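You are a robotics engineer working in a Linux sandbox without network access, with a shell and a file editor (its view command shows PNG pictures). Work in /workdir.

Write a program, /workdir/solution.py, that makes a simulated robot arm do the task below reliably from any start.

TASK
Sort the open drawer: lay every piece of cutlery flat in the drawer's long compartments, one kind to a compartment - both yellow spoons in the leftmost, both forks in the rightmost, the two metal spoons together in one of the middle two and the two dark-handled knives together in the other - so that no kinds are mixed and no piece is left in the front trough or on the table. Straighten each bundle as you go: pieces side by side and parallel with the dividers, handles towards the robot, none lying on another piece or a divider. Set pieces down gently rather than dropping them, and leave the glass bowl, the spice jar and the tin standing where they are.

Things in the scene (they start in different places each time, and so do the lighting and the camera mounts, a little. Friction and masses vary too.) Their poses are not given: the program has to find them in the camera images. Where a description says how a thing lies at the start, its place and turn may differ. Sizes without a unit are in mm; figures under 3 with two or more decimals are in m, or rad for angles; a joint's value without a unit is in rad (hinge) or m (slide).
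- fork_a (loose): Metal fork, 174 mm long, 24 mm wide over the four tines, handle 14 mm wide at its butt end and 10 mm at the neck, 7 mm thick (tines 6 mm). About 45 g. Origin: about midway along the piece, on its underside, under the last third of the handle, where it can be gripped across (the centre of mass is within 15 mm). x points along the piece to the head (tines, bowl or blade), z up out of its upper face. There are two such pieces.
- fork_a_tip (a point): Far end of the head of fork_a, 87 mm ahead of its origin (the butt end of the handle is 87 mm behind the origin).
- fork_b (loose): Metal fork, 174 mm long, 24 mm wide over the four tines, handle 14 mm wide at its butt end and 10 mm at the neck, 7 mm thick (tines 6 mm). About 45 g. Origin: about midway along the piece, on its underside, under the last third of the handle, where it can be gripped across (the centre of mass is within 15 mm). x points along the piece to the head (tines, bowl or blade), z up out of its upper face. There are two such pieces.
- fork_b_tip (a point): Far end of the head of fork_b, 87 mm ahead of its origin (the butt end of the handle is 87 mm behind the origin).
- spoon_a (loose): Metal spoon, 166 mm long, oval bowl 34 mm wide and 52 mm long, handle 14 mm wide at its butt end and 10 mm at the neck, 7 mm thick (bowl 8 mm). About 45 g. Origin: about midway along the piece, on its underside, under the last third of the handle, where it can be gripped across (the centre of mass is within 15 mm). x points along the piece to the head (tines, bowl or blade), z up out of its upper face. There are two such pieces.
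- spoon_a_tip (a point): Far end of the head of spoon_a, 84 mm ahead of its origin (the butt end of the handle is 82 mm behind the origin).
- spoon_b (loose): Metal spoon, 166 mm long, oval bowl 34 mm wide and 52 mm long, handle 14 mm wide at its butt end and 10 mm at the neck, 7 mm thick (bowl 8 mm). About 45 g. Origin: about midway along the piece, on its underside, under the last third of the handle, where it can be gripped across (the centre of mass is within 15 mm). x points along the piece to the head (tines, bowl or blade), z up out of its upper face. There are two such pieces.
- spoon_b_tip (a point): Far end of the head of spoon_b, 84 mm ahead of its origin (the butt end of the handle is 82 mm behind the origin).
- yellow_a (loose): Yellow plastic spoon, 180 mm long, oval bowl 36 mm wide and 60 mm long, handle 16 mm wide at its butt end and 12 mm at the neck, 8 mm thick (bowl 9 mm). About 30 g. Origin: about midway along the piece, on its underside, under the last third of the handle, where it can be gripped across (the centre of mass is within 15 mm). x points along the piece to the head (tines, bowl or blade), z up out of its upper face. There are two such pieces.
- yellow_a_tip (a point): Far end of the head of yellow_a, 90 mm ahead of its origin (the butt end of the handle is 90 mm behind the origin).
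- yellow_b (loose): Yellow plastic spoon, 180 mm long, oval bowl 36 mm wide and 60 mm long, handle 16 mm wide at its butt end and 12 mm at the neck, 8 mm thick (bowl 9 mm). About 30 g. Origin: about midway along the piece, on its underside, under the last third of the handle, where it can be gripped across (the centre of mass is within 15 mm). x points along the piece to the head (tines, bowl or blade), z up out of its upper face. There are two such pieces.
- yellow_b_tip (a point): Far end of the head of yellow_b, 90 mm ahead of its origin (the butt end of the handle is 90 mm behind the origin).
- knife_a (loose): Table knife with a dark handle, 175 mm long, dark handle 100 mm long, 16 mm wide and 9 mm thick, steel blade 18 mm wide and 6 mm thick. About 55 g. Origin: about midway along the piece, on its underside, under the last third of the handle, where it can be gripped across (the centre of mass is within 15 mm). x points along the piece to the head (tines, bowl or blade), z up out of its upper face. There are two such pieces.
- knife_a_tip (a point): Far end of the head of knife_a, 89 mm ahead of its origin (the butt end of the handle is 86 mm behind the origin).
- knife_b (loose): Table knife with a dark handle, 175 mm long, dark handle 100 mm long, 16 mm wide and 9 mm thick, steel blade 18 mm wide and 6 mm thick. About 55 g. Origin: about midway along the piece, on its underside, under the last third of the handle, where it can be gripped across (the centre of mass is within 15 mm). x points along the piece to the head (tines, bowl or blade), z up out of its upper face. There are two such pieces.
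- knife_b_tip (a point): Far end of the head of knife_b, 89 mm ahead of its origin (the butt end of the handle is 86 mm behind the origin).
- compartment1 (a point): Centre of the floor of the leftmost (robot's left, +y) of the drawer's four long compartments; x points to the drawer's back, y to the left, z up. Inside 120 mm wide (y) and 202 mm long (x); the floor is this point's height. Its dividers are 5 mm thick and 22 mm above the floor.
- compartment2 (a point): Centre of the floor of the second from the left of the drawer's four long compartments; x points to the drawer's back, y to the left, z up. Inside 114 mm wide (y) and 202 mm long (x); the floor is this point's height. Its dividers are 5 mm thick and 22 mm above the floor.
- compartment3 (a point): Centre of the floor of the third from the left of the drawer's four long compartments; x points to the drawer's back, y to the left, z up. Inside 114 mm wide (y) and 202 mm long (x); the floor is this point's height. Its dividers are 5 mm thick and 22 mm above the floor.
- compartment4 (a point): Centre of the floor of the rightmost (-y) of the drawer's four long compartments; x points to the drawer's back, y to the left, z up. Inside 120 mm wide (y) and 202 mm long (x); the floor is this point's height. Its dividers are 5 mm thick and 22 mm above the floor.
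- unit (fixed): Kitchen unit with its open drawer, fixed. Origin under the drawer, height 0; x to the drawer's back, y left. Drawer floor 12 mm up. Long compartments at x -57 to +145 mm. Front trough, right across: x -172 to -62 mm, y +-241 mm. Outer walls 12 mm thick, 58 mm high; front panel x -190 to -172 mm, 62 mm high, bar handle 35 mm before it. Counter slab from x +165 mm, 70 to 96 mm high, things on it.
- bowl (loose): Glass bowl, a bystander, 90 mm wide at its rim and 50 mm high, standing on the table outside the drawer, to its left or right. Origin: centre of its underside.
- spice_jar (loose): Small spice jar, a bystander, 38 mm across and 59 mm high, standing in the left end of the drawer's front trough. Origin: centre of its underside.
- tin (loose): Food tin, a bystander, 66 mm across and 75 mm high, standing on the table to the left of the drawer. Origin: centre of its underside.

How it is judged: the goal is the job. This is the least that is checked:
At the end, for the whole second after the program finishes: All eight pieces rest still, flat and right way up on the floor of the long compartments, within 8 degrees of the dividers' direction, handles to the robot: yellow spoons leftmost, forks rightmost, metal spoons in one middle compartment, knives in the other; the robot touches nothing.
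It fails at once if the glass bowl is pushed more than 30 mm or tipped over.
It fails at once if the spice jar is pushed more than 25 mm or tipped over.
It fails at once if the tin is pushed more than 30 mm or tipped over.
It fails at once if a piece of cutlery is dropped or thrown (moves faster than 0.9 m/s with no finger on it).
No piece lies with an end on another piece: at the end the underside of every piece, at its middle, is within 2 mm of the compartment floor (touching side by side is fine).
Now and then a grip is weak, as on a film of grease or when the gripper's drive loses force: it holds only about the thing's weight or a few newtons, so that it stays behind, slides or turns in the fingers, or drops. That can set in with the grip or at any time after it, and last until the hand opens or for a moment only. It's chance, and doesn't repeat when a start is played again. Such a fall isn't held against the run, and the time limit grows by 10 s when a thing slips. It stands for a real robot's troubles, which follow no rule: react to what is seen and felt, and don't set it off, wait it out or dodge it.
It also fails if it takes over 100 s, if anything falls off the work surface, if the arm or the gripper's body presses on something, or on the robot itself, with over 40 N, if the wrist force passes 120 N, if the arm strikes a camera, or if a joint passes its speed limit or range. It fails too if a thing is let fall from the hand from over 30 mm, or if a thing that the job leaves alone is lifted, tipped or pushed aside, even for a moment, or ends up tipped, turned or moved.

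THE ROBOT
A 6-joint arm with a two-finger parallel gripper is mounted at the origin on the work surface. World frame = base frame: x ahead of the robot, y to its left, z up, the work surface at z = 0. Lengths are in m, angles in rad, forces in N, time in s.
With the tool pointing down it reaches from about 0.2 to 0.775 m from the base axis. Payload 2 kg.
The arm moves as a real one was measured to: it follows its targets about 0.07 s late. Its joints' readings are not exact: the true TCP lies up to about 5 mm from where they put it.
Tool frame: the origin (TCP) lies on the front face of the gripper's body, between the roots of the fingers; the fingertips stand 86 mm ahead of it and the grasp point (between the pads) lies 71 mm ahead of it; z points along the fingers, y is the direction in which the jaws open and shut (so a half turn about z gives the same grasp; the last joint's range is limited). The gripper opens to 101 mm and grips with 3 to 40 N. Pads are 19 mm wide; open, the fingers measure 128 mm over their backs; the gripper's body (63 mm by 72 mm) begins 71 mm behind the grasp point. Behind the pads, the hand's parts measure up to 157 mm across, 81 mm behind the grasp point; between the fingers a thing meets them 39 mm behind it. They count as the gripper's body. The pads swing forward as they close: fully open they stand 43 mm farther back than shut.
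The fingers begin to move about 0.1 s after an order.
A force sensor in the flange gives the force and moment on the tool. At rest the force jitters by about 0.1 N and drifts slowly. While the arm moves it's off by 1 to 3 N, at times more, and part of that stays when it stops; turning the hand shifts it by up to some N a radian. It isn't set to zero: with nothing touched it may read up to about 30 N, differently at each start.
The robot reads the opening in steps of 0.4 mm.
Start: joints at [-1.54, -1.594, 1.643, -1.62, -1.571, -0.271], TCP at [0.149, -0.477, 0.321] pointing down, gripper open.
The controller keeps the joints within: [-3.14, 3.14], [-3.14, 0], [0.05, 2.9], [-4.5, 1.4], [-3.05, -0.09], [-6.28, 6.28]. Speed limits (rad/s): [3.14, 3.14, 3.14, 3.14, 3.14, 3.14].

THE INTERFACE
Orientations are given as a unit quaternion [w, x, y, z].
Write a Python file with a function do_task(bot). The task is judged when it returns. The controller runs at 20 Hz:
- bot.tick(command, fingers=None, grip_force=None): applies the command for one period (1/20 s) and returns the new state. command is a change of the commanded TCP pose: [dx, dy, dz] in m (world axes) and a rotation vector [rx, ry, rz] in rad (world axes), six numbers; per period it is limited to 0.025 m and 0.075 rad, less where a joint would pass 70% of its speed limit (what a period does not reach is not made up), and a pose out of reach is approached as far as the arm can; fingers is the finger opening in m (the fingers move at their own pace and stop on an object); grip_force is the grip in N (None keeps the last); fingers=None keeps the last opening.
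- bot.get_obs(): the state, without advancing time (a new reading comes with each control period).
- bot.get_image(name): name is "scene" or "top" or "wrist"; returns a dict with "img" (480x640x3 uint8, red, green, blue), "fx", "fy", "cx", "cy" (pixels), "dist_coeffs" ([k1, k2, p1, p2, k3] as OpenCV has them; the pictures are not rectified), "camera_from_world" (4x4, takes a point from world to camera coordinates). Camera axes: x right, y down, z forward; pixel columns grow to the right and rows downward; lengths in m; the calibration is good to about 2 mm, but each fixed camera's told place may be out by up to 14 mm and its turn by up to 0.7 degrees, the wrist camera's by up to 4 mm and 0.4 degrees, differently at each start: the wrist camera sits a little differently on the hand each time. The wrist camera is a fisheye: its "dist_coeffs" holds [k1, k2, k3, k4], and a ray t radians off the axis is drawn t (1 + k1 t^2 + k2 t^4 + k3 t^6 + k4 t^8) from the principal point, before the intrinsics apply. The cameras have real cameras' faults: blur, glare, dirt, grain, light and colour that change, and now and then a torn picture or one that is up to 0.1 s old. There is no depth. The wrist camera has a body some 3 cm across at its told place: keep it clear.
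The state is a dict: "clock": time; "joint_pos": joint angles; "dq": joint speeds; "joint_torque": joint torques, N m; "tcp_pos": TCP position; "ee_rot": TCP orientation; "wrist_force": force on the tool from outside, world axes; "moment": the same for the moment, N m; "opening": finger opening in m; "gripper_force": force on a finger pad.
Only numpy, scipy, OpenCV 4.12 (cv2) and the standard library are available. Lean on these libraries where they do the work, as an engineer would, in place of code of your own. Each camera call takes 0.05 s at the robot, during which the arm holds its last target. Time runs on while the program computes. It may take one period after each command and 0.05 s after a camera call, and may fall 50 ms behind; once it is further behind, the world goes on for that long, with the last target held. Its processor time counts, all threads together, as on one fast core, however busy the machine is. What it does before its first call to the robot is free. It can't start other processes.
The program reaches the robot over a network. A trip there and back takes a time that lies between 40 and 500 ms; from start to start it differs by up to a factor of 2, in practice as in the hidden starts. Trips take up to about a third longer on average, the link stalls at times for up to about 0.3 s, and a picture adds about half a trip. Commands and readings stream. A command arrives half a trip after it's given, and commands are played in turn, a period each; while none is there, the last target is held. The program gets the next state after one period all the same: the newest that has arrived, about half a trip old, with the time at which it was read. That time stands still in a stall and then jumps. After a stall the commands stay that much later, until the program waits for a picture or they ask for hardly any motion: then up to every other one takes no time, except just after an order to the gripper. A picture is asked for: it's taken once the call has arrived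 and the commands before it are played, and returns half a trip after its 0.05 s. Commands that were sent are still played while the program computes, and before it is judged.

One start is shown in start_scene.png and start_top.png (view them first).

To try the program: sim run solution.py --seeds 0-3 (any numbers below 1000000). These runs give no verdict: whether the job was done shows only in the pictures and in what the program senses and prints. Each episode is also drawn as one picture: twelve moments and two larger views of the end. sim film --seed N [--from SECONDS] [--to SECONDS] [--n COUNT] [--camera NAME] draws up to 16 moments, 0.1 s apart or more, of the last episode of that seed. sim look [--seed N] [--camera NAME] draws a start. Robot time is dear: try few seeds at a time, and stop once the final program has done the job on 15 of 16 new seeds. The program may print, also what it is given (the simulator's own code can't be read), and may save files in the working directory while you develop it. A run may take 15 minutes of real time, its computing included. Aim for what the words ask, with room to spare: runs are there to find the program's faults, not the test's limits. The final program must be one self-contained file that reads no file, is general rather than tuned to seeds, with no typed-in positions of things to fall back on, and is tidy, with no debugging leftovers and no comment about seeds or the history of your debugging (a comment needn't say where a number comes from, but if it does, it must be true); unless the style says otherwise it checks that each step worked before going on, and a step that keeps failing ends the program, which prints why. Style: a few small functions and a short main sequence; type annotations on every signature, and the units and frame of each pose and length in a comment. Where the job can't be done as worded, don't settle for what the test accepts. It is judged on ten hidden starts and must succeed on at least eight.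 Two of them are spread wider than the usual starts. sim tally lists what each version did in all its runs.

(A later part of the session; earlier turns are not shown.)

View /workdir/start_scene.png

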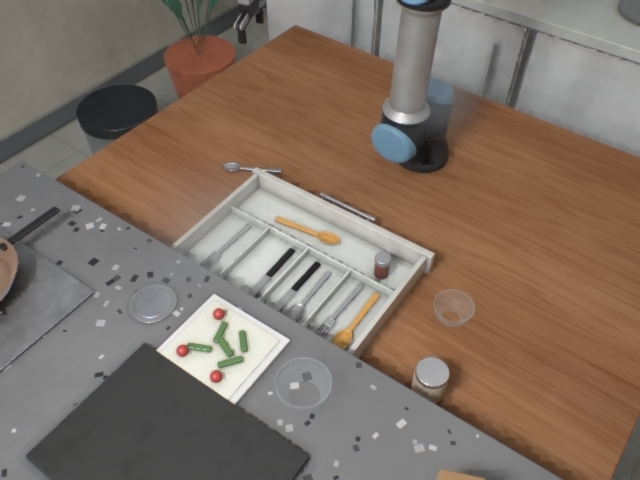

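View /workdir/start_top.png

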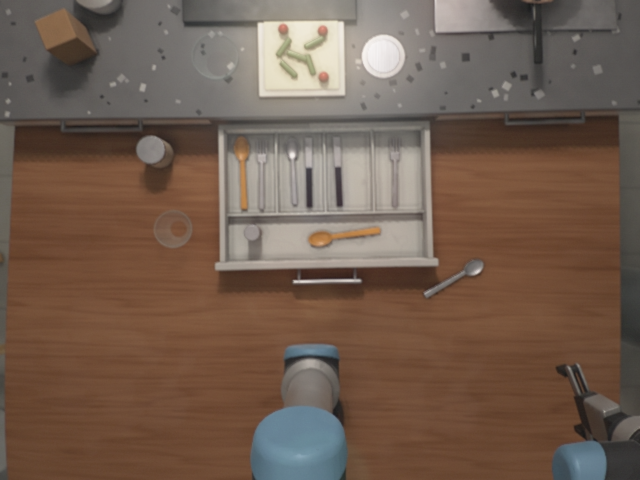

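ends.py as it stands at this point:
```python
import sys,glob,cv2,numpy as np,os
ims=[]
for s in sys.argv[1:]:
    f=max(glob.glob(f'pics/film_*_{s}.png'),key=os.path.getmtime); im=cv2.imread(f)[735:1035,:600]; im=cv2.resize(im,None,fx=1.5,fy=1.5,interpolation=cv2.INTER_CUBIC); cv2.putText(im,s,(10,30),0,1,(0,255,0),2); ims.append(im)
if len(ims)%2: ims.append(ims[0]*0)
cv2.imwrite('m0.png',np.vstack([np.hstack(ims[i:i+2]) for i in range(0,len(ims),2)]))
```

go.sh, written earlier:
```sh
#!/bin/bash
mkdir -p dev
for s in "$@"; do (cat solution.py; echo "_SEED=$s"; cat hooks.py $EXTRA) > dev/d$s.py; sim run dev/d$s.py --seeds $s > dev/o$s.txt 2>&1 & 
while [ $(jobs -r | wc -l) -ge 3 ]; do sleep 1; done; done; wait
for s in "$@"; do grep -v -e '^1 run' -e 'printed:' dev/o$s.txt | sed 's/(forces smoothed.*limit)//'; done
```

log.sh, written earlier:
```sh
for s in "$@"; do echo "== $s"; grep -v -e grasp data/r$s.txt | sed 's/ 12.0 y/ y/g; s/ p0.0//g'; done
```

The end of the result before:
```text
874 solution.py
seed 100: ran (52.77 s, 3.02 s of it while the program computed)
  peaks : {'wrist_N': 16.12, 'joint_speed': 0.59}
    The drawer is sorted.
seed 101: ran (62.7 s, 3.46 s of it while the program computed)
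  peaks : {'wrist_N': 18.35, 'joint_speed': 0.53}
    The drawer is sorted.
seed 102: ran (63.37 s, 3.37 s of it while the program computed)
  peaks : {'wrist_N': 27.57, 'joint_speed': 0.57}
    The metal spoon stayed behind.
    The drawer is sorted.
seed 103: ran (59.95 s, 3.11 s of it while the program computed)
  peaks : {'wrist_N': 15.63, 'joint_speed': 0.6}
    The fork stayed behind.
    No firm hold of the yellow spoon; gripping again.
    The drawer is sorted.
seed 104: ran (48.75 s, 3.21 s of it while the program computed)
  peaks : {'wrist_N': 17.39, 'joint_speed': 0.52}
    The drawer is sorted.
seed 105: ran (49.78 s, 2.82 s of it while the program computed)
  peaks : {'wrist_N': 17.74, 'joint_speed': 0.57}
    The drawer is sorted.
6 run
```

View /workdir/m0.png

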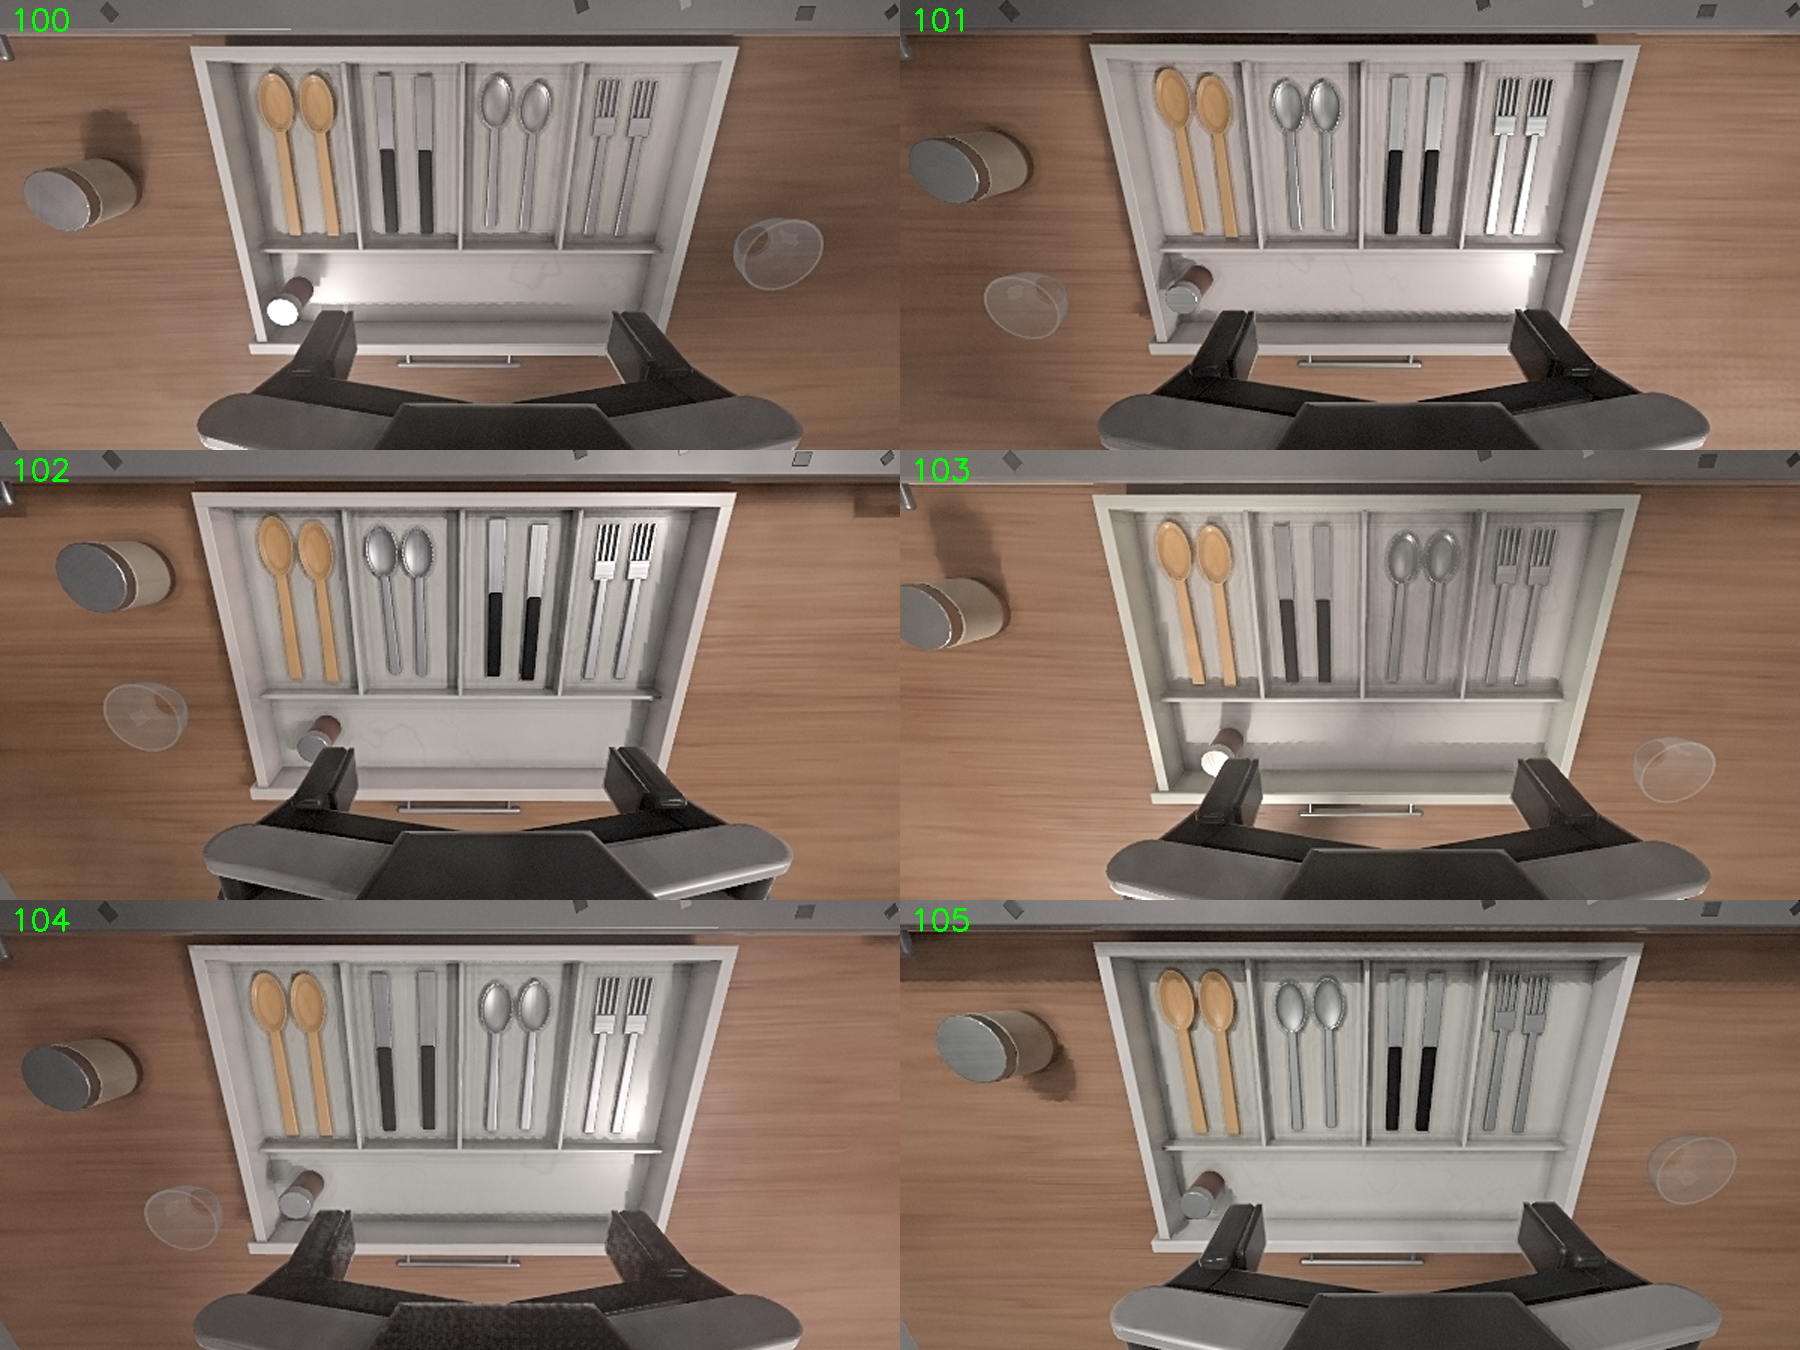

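```bash
cd /workdir; for r in 106-110 111-115; do sim run solution.py --seeds $r | grep -v -e drawn -e printed | sed 's/(forces smoothed.*limit)//'; done; python3 ends.py $(seq 106 115); sed -n 1,125p solution.py
```

View /workdir/m0.png

```text
seed 106: ran (57.57 s, 3.11 s of it while the program computed)
  peaks : {'wrist_N': 25.42, 'joint_speed': 0.6}
    The drawer is sorted.
seed 107: ran (55.06 s, 3.32 s of it while the program computed)
  peaks : {'wrist_N': 19.51, 'joint_speed': 0.58}
    The drawer is sorted.
seed 108: ran (55.88 s, 3.15 s of it while the program computed)
  peaks : {'wrist_N': 19.7, 'joint_speed': 0.59}
    The drawer is sorted.
seed 109: ran (50.16 s, 2.9 s of it while the program computed)
  peaks : {'wrist_N': 19.28, 'joint_speed': 0.57}
    The drawer is sorted.
seed 110: ran (58.56 s, 3.2 s of it while the program computed)
  peaks : {'wrist_N': 17.36, 'joint_speed': 0.53}
    The drawer is sorted.
5 run
seed 111: ran (61.97 s, 3.32 s of it while the program computed)
  peaks : {'wrist_N': 23.44, 'joint_speed': 0.45}
    No firm hold of the knife; gripping again.
    The drawer is sorted.
seed 112: ran (50.7 s, 3.27 s of it while the program computed)
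  peaks : {'wrist_N': 16.69, 'joint_speed': 0.57}
    The drawer is sorted.
seed 113: ran (57.28 s, 3.19 s of it while the program computed)
  peaks : {'wrist_N': 20.84, 'joint_speed': 0.53}
    The knife stayed behind.
    The drawer is sorted.
seed 114: ran (58.52 s, 3.08 s of it while the program computed)
  peaks : {'wrist_N': 19.88, 'joint_speed': 0.57}
    The drawer is sorted.
seed 115: ran (47.23 s, 2.59 s of it while the program computed)
  peaks : {'wrist_N': 19.01, 'joint_speed': 0.52}
    The drawer is sorted.
5 run
"""Sort the cutlery in an open drawer, one kind to a compartment.

Things are found by fitting their outlines to camera pictures warped onto a level plane.
Lengths are in m, angles in rad, forces in N. The "work frame" is the world frame until the
drawer is found and the drawer's frame (x to its back, y left, z up from the table) after that.
"""
from dataclasses import dataclass, field
from itertools import product
from typing import Any, Callable, Optional, Sequence

import cv2
import numpy as np
from scipy import fft
from scipy.optimize import differential_evolution
from scipy.spatial.transform import Rotation

Array = np.ndarray
Pose = np.ndarray  # [x, y, z, yaw, pitch] of a thing's origin, work frame; pitch > 0 is head up
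Shot = dict[str, Any]  # a picture as the robot gives it, plus "camera" (4x4, from the work frame)

# The drawer, in its own frame.
FLOOR, DIVIDER_TOP, WALL_TOP = 0.012, 0.034, 0.058
BAY_X = 0.044  # middle of the long compartments ("bays")
BAY_Y = (0.181, 0.0595, -0.0595, -0.181)
TROUGH_X = -0.117

CONVINCING = 0.45  # least outline score that counts as having seen a thing
STRAIGHT = np.radians(4)  # a piece turned further from the dividers is laid again
TIP_GAP = 0.0012  # fingertips above the surface while they grip
FIRM, LIGHT = 30.0, 3.0  # grip forces
WIDE, NARROW = 0.101, 0.030  # finger openings for overviews and for close work
CLOSE_Z = 0.21  # TCP height for a close look at one piece
# TCP (x, y, z) for overviews, drawer frame: its middle, either side, closer in, then in front.
VIEWPOINTS = ((0.035, 0, 0.37), (-0.02, 0.4, 0.37), (-0.02, -0.4, 0.37), (0.01, -0.12, 0.28),
              (0.01, 0.12, 0.28), (-0.18, 0.48, 0.37), (-0.18, 0, 0.37), (-0.18, -0.48, 0.37))
MAX_FAILURES, MAX_MOVES = 7, 16


class StepFailed(Exception):
    """A step did not have the effect it should."""


# ---------------------------------------------------------------- shapes

@dataclass
class Outline:
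    points: Array  # (n, 3) along the edges, in the thing's frame
    facing: Array  # exp(2i * direction of the edge's normal), so that light and dark count alike
    parts: Array  # (n, k): averages the points of each of k parts
    shares: Array  # the parts' weights, which sum to 1


def outline(*parts: tuple[float, Sequence], step: float = 0.003) -> Outline:
    """Sample parts, each a share of the weight and a list of 3-D polylines, about every step."""
    points, facing, owners = [], [], []
    for index, (_, lines) in enumerate(parts):
        for line in map(np.array, lines):
            for a, b in zip(line, line[1:]):
                n = max(1, round(np.linalg.norm(b - a) / step))
                points += [a + (b - a) * (i + 0.5) / n for i in range(n)]
                facing += [-np.exp(2j * np.arctan2(b[1] - a[1], b[0] - a[0]))] * n
                owners += [index] * n
    member = np.eye(len(parts), dtype=np.float32)[owners]
    return Outline(np.float32(points), np.complex64(facing), member / member.sum(0),
                   np.array([share for share, _ in parts]))


def oval(x: float, length: float, width: float, z: float, share: float) -> list[tuple[float, list]]:
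    """An ellipse about (x, 0, z) as eight parts."""
    arcs = np.pi / 4 * (np.arange(8)[:, None] + np.linspace(-0.5, 0.5, 6))
    return [(share / 8, [np.c_[x + length / 2 * np.cos(t), width / 2 * np.sin(t), z + 0 * t]])
            for t in arcs]


def sides(x0: float, y0: float, x1: float, y1: float, z: float) -> list[list]:
    """An edge and its mirror image in y."""
    return [[(x0, s * y0, z), (x1, s * y1, z)] for s in (1, -1)]


def across(xs: Sequence[float], y: float, z: float) -> list[list]:
    return [[(x, -y, z), (x, y, z)] for x in xs]


@dataclass(eq=False)
class Kind:
    name: str
    shape: Outline
    width: float  # of the handle at the origin
    balance: float  # x of the estimated centre of mass, piece frame
    neck: float  # x where the head begins, piece frame


def handle(butt: float, y0: float, neck: float, y1: float, z: float) -> list[tuple[float, list]]:
    """The parts of a handle that tapers from half-width y0 at x = butt to y1 at x = neck."""
    x, y = (butt + neck) / 2, (y0 + y1) / 2
    return [(0.08, across([butt], y0 - 0.001, z)), (0.22, sides(butt, y0, x, y, z)),
            (0.20, sides(x, y, neck, y1, z))]


FORK = Kind("fork", outline(
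    *handle(-0.087, 0.007, 0.031, 0.005, 0.006), (0.12, sides(0.031, 0.0116, 0.087, 0.0116, 0.005)),
    (0.15, [e for y in (0.0018, 0.005, 0.0085) for e in sides(0.054, y, 0.085, y, 0.005)]),
    (0.23, across([0.031, 0.051, 0.087], 0.010, 0.005))), 0.011, 0.001, 0.031)
SPOON = Kind("metal spoon", outline(
    *handle(-0.082, 0.007, 0.032, 0.005, 0.006),
    *oval(0.058, 0.051, 0.033, 0.008, 0.5)), 0.011, 0.007, 0.032)
YELLOW = Kind("yellow spoon", outline(
    *handle(-0.090, 0.008, 0.030, 0.006, 0.007),
    *oval(0.060, 0.059, 0.035, 0.009, 0.5)), 0.013, 0.007, 0.030)
KNIFE = Kind("knife", outline(
    *handle(-0.086, 0.008, 0.014, 0.008, 0.007), (0.3, sides(0.014, 0.009, 0.089, 0.009, 0.005)),
    (0.2, across([0.014, 0.089], 0.007, 0.007))), 0.016, -0.002, 0.014)
KINDS = (YELLOW, KNIFE, SPOON, FORK)

DRAWER = outline(
    (0.25, [e for y in (0.241, 0.253) for e in sides(-0.172, y, 0.145, y, WALL_TOP)]),
    (0.30, across([0.145, 0.157], 0.241, WALL_TOP) + across([-0.172, -0.190], 0.265, 0.062)),
    (0.30, [e for y in (0.0025, 0.1163, 0.1213) for e in sides(-0.057, y, 0.145, y, DIVIDER_TOP)]),
    (0.15, across([-0.057, -0.062], 0.241, DIVIDER_TOP)), step=0.005)
COUNTER = outline((1.0, across([0.165], 0.7, 0.096)), step=0.015)
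JAR = outline(*oval(0, 0.038, 0.038, 0.059, 1.0))
TIN = outline(*oval(0, 0.066, 0.066, 0.075, 1.0))
BOWL = outline(*oval(0, 0.090, 0.090, 0.050, 1.0))
# Silhouette of one fully open finger as the wrist camera sees it, tool frame.
OPEN_FINGER = np.array([(0.0075, 0.064, 0.016), (0.0075, 0.0635, 0.0415), (0.009, 0.0505, 0.0415),
```

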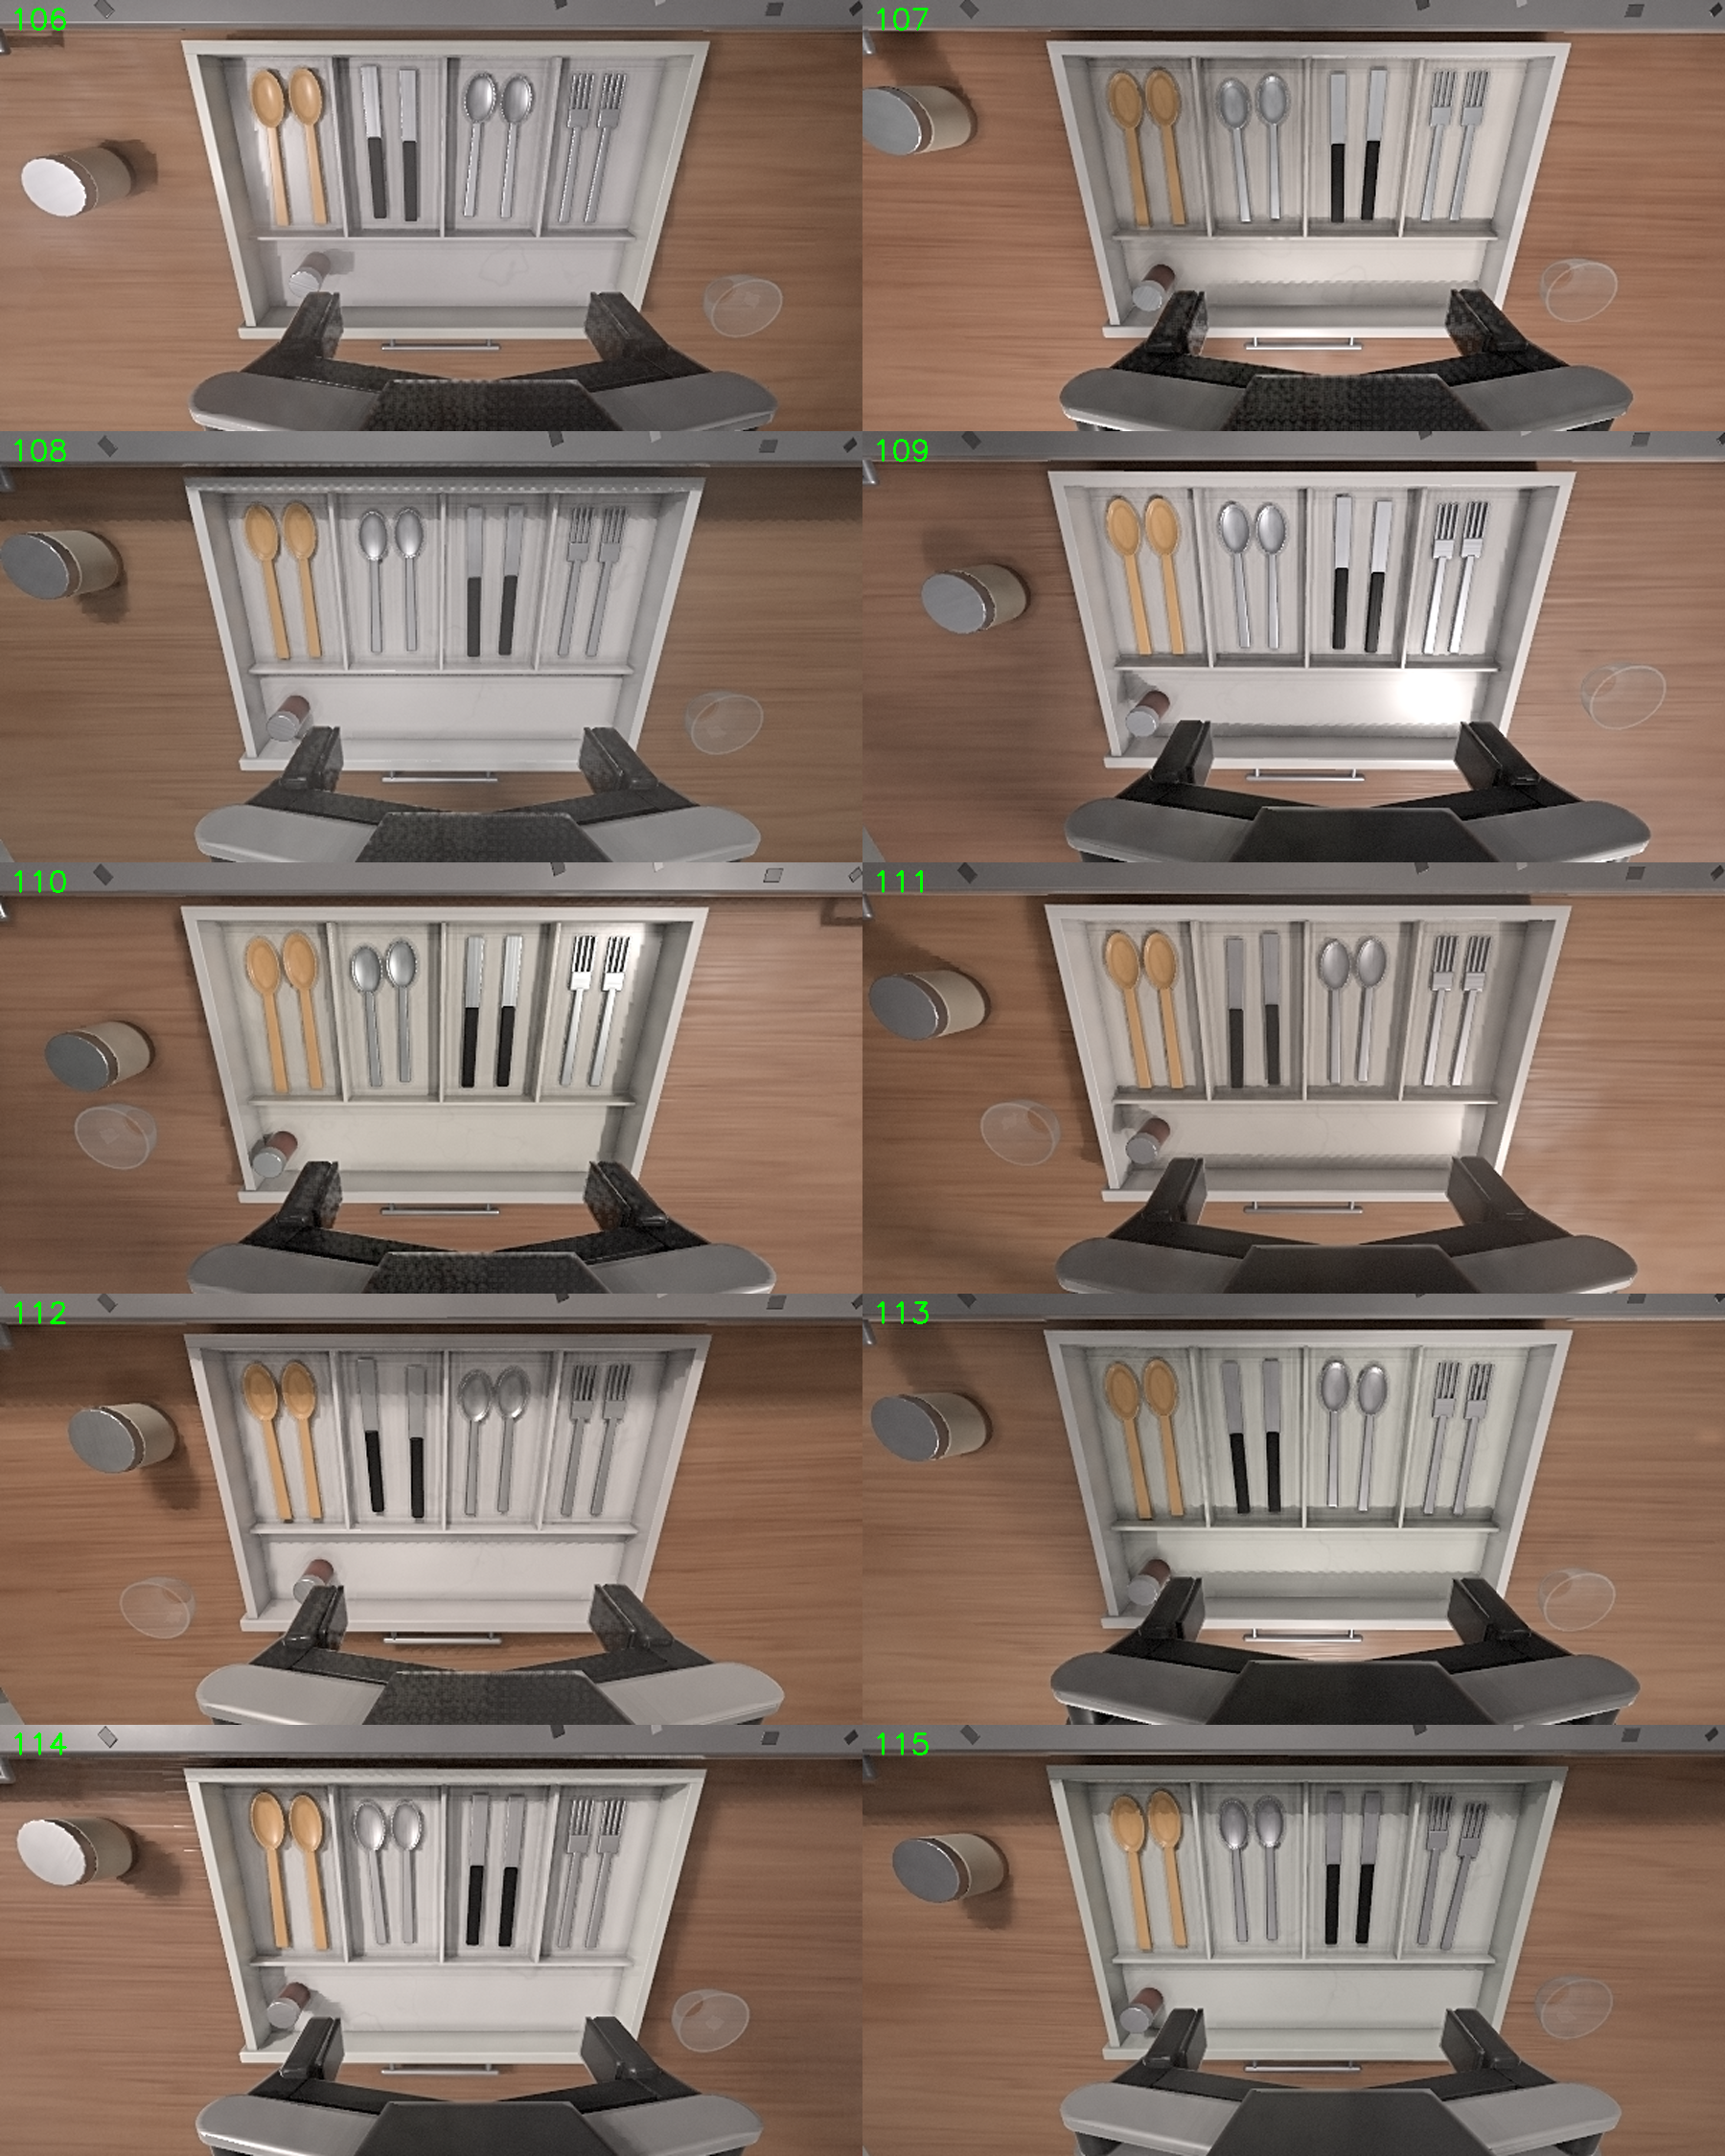

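```bash
cd /workdir; sim tally | tail -32; python3 - <<'E'
from solution import *
import pickle
for s in (0,9,11):
    D=pickle.load(open(f'data/s{s}.pkl','rb'))
    for d in D[:2]: print(s,d['name'],locate(View({**d,'camera':d['camera_from_world']},(.5,0,WALL_TOP),1.024,.002),DRAWER,0,.3)[0].round(3))
E
mv probe?.py part1.py t?.py shapes.py hooks.py awk?.py ed.py show.py ends.py go.sh log.sh m*.png looks data dev/; rm -rf __pycache__; ls
```

```text
versions 1-7: 16 runs
version 8, dev/d0.py: 1 runs, on seeds 0; peak wrist force 28 N, highest fall 0 mm, largest shift of a thing to be left alone 0 mm
version 9, dev/d3.py: 1 runs, on seeds 3; peak wrist force 20 N, highest fall 12 mm, largest shift of a thing to be left alone 0 mm
version 10, dev/d5.py: 1 runs, on seeds 5; peak wrist force 19 N, highest fall 2 mm, largest shift of a thing to be left alone 0 mm
version 11, dev/d4.py: 1 runs, on seeds 4; peak wrist force 18 N, highest fall 2 mm, largest shift of a thing to be left alone 0 mm
version 12, dev/d12.py: 1 runs, on seeds 12; peak wrist force 19 N, highest fall 27 mm, largest shift of a thing to be left alone 0 mm
version 13, dev/d3.py: 1 runs, on seeds 3; peak wrist force 22 N, highest fall 9 mm, largest shift of a thing to be left alone 0 mm
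version 14, dev/d13.py: 1 runs, on seeds 13; peak wrist force 20 N, highest fall 40 mm, largest shift of a thing to be left alone 0 mm
version 15, dev/d14.py: 1 runs, on seeds 14; peak wrist force 20 N, highest fall 48 mm, largest shift of a thing to be left alone 0 mm
version 16, dev/d31.py: 1 runs, on seeds 31; peak wrist force 48 N, highest fall 0 mm, largest shift of a thing to be left alone 0 mm
version 17, dev/d28.py: 1 runs, on seeds 28; peak wrist force 24 N, highest fall 0 mm, largest shift of a thing to be left alone 0 mm
version 18, dev/d14.py: 1 runs, on seeds 14; peak wrist force 18 N, highest fall 40 mm, largest shift of a thing to be left alone 0 mm
version 19, solution.py as it stands: 16 runs, on seeds 100-115; peak wrist force 28 N, highest fall 0 mm, largest shift of a thing to be left alone 0 mm
0 top [ 0.567 -0.007  0.    -0.048  0.   ]
0 scene [ 0.539 -0.008  0.    -0.037  0.   ]
9 top [ 0.579 -0.005  0.     0.013  0.   ]
9 scene [0.565 0.005 0.    0.026 0.   ]
11 top [ 0.532 -0.     0.    -0.034  0.   ]
11 scene [ 0.54  -0.012  0.    -0.035  0.   ]
dev
pics
solution.py
start_scene.png
start_top.png
```

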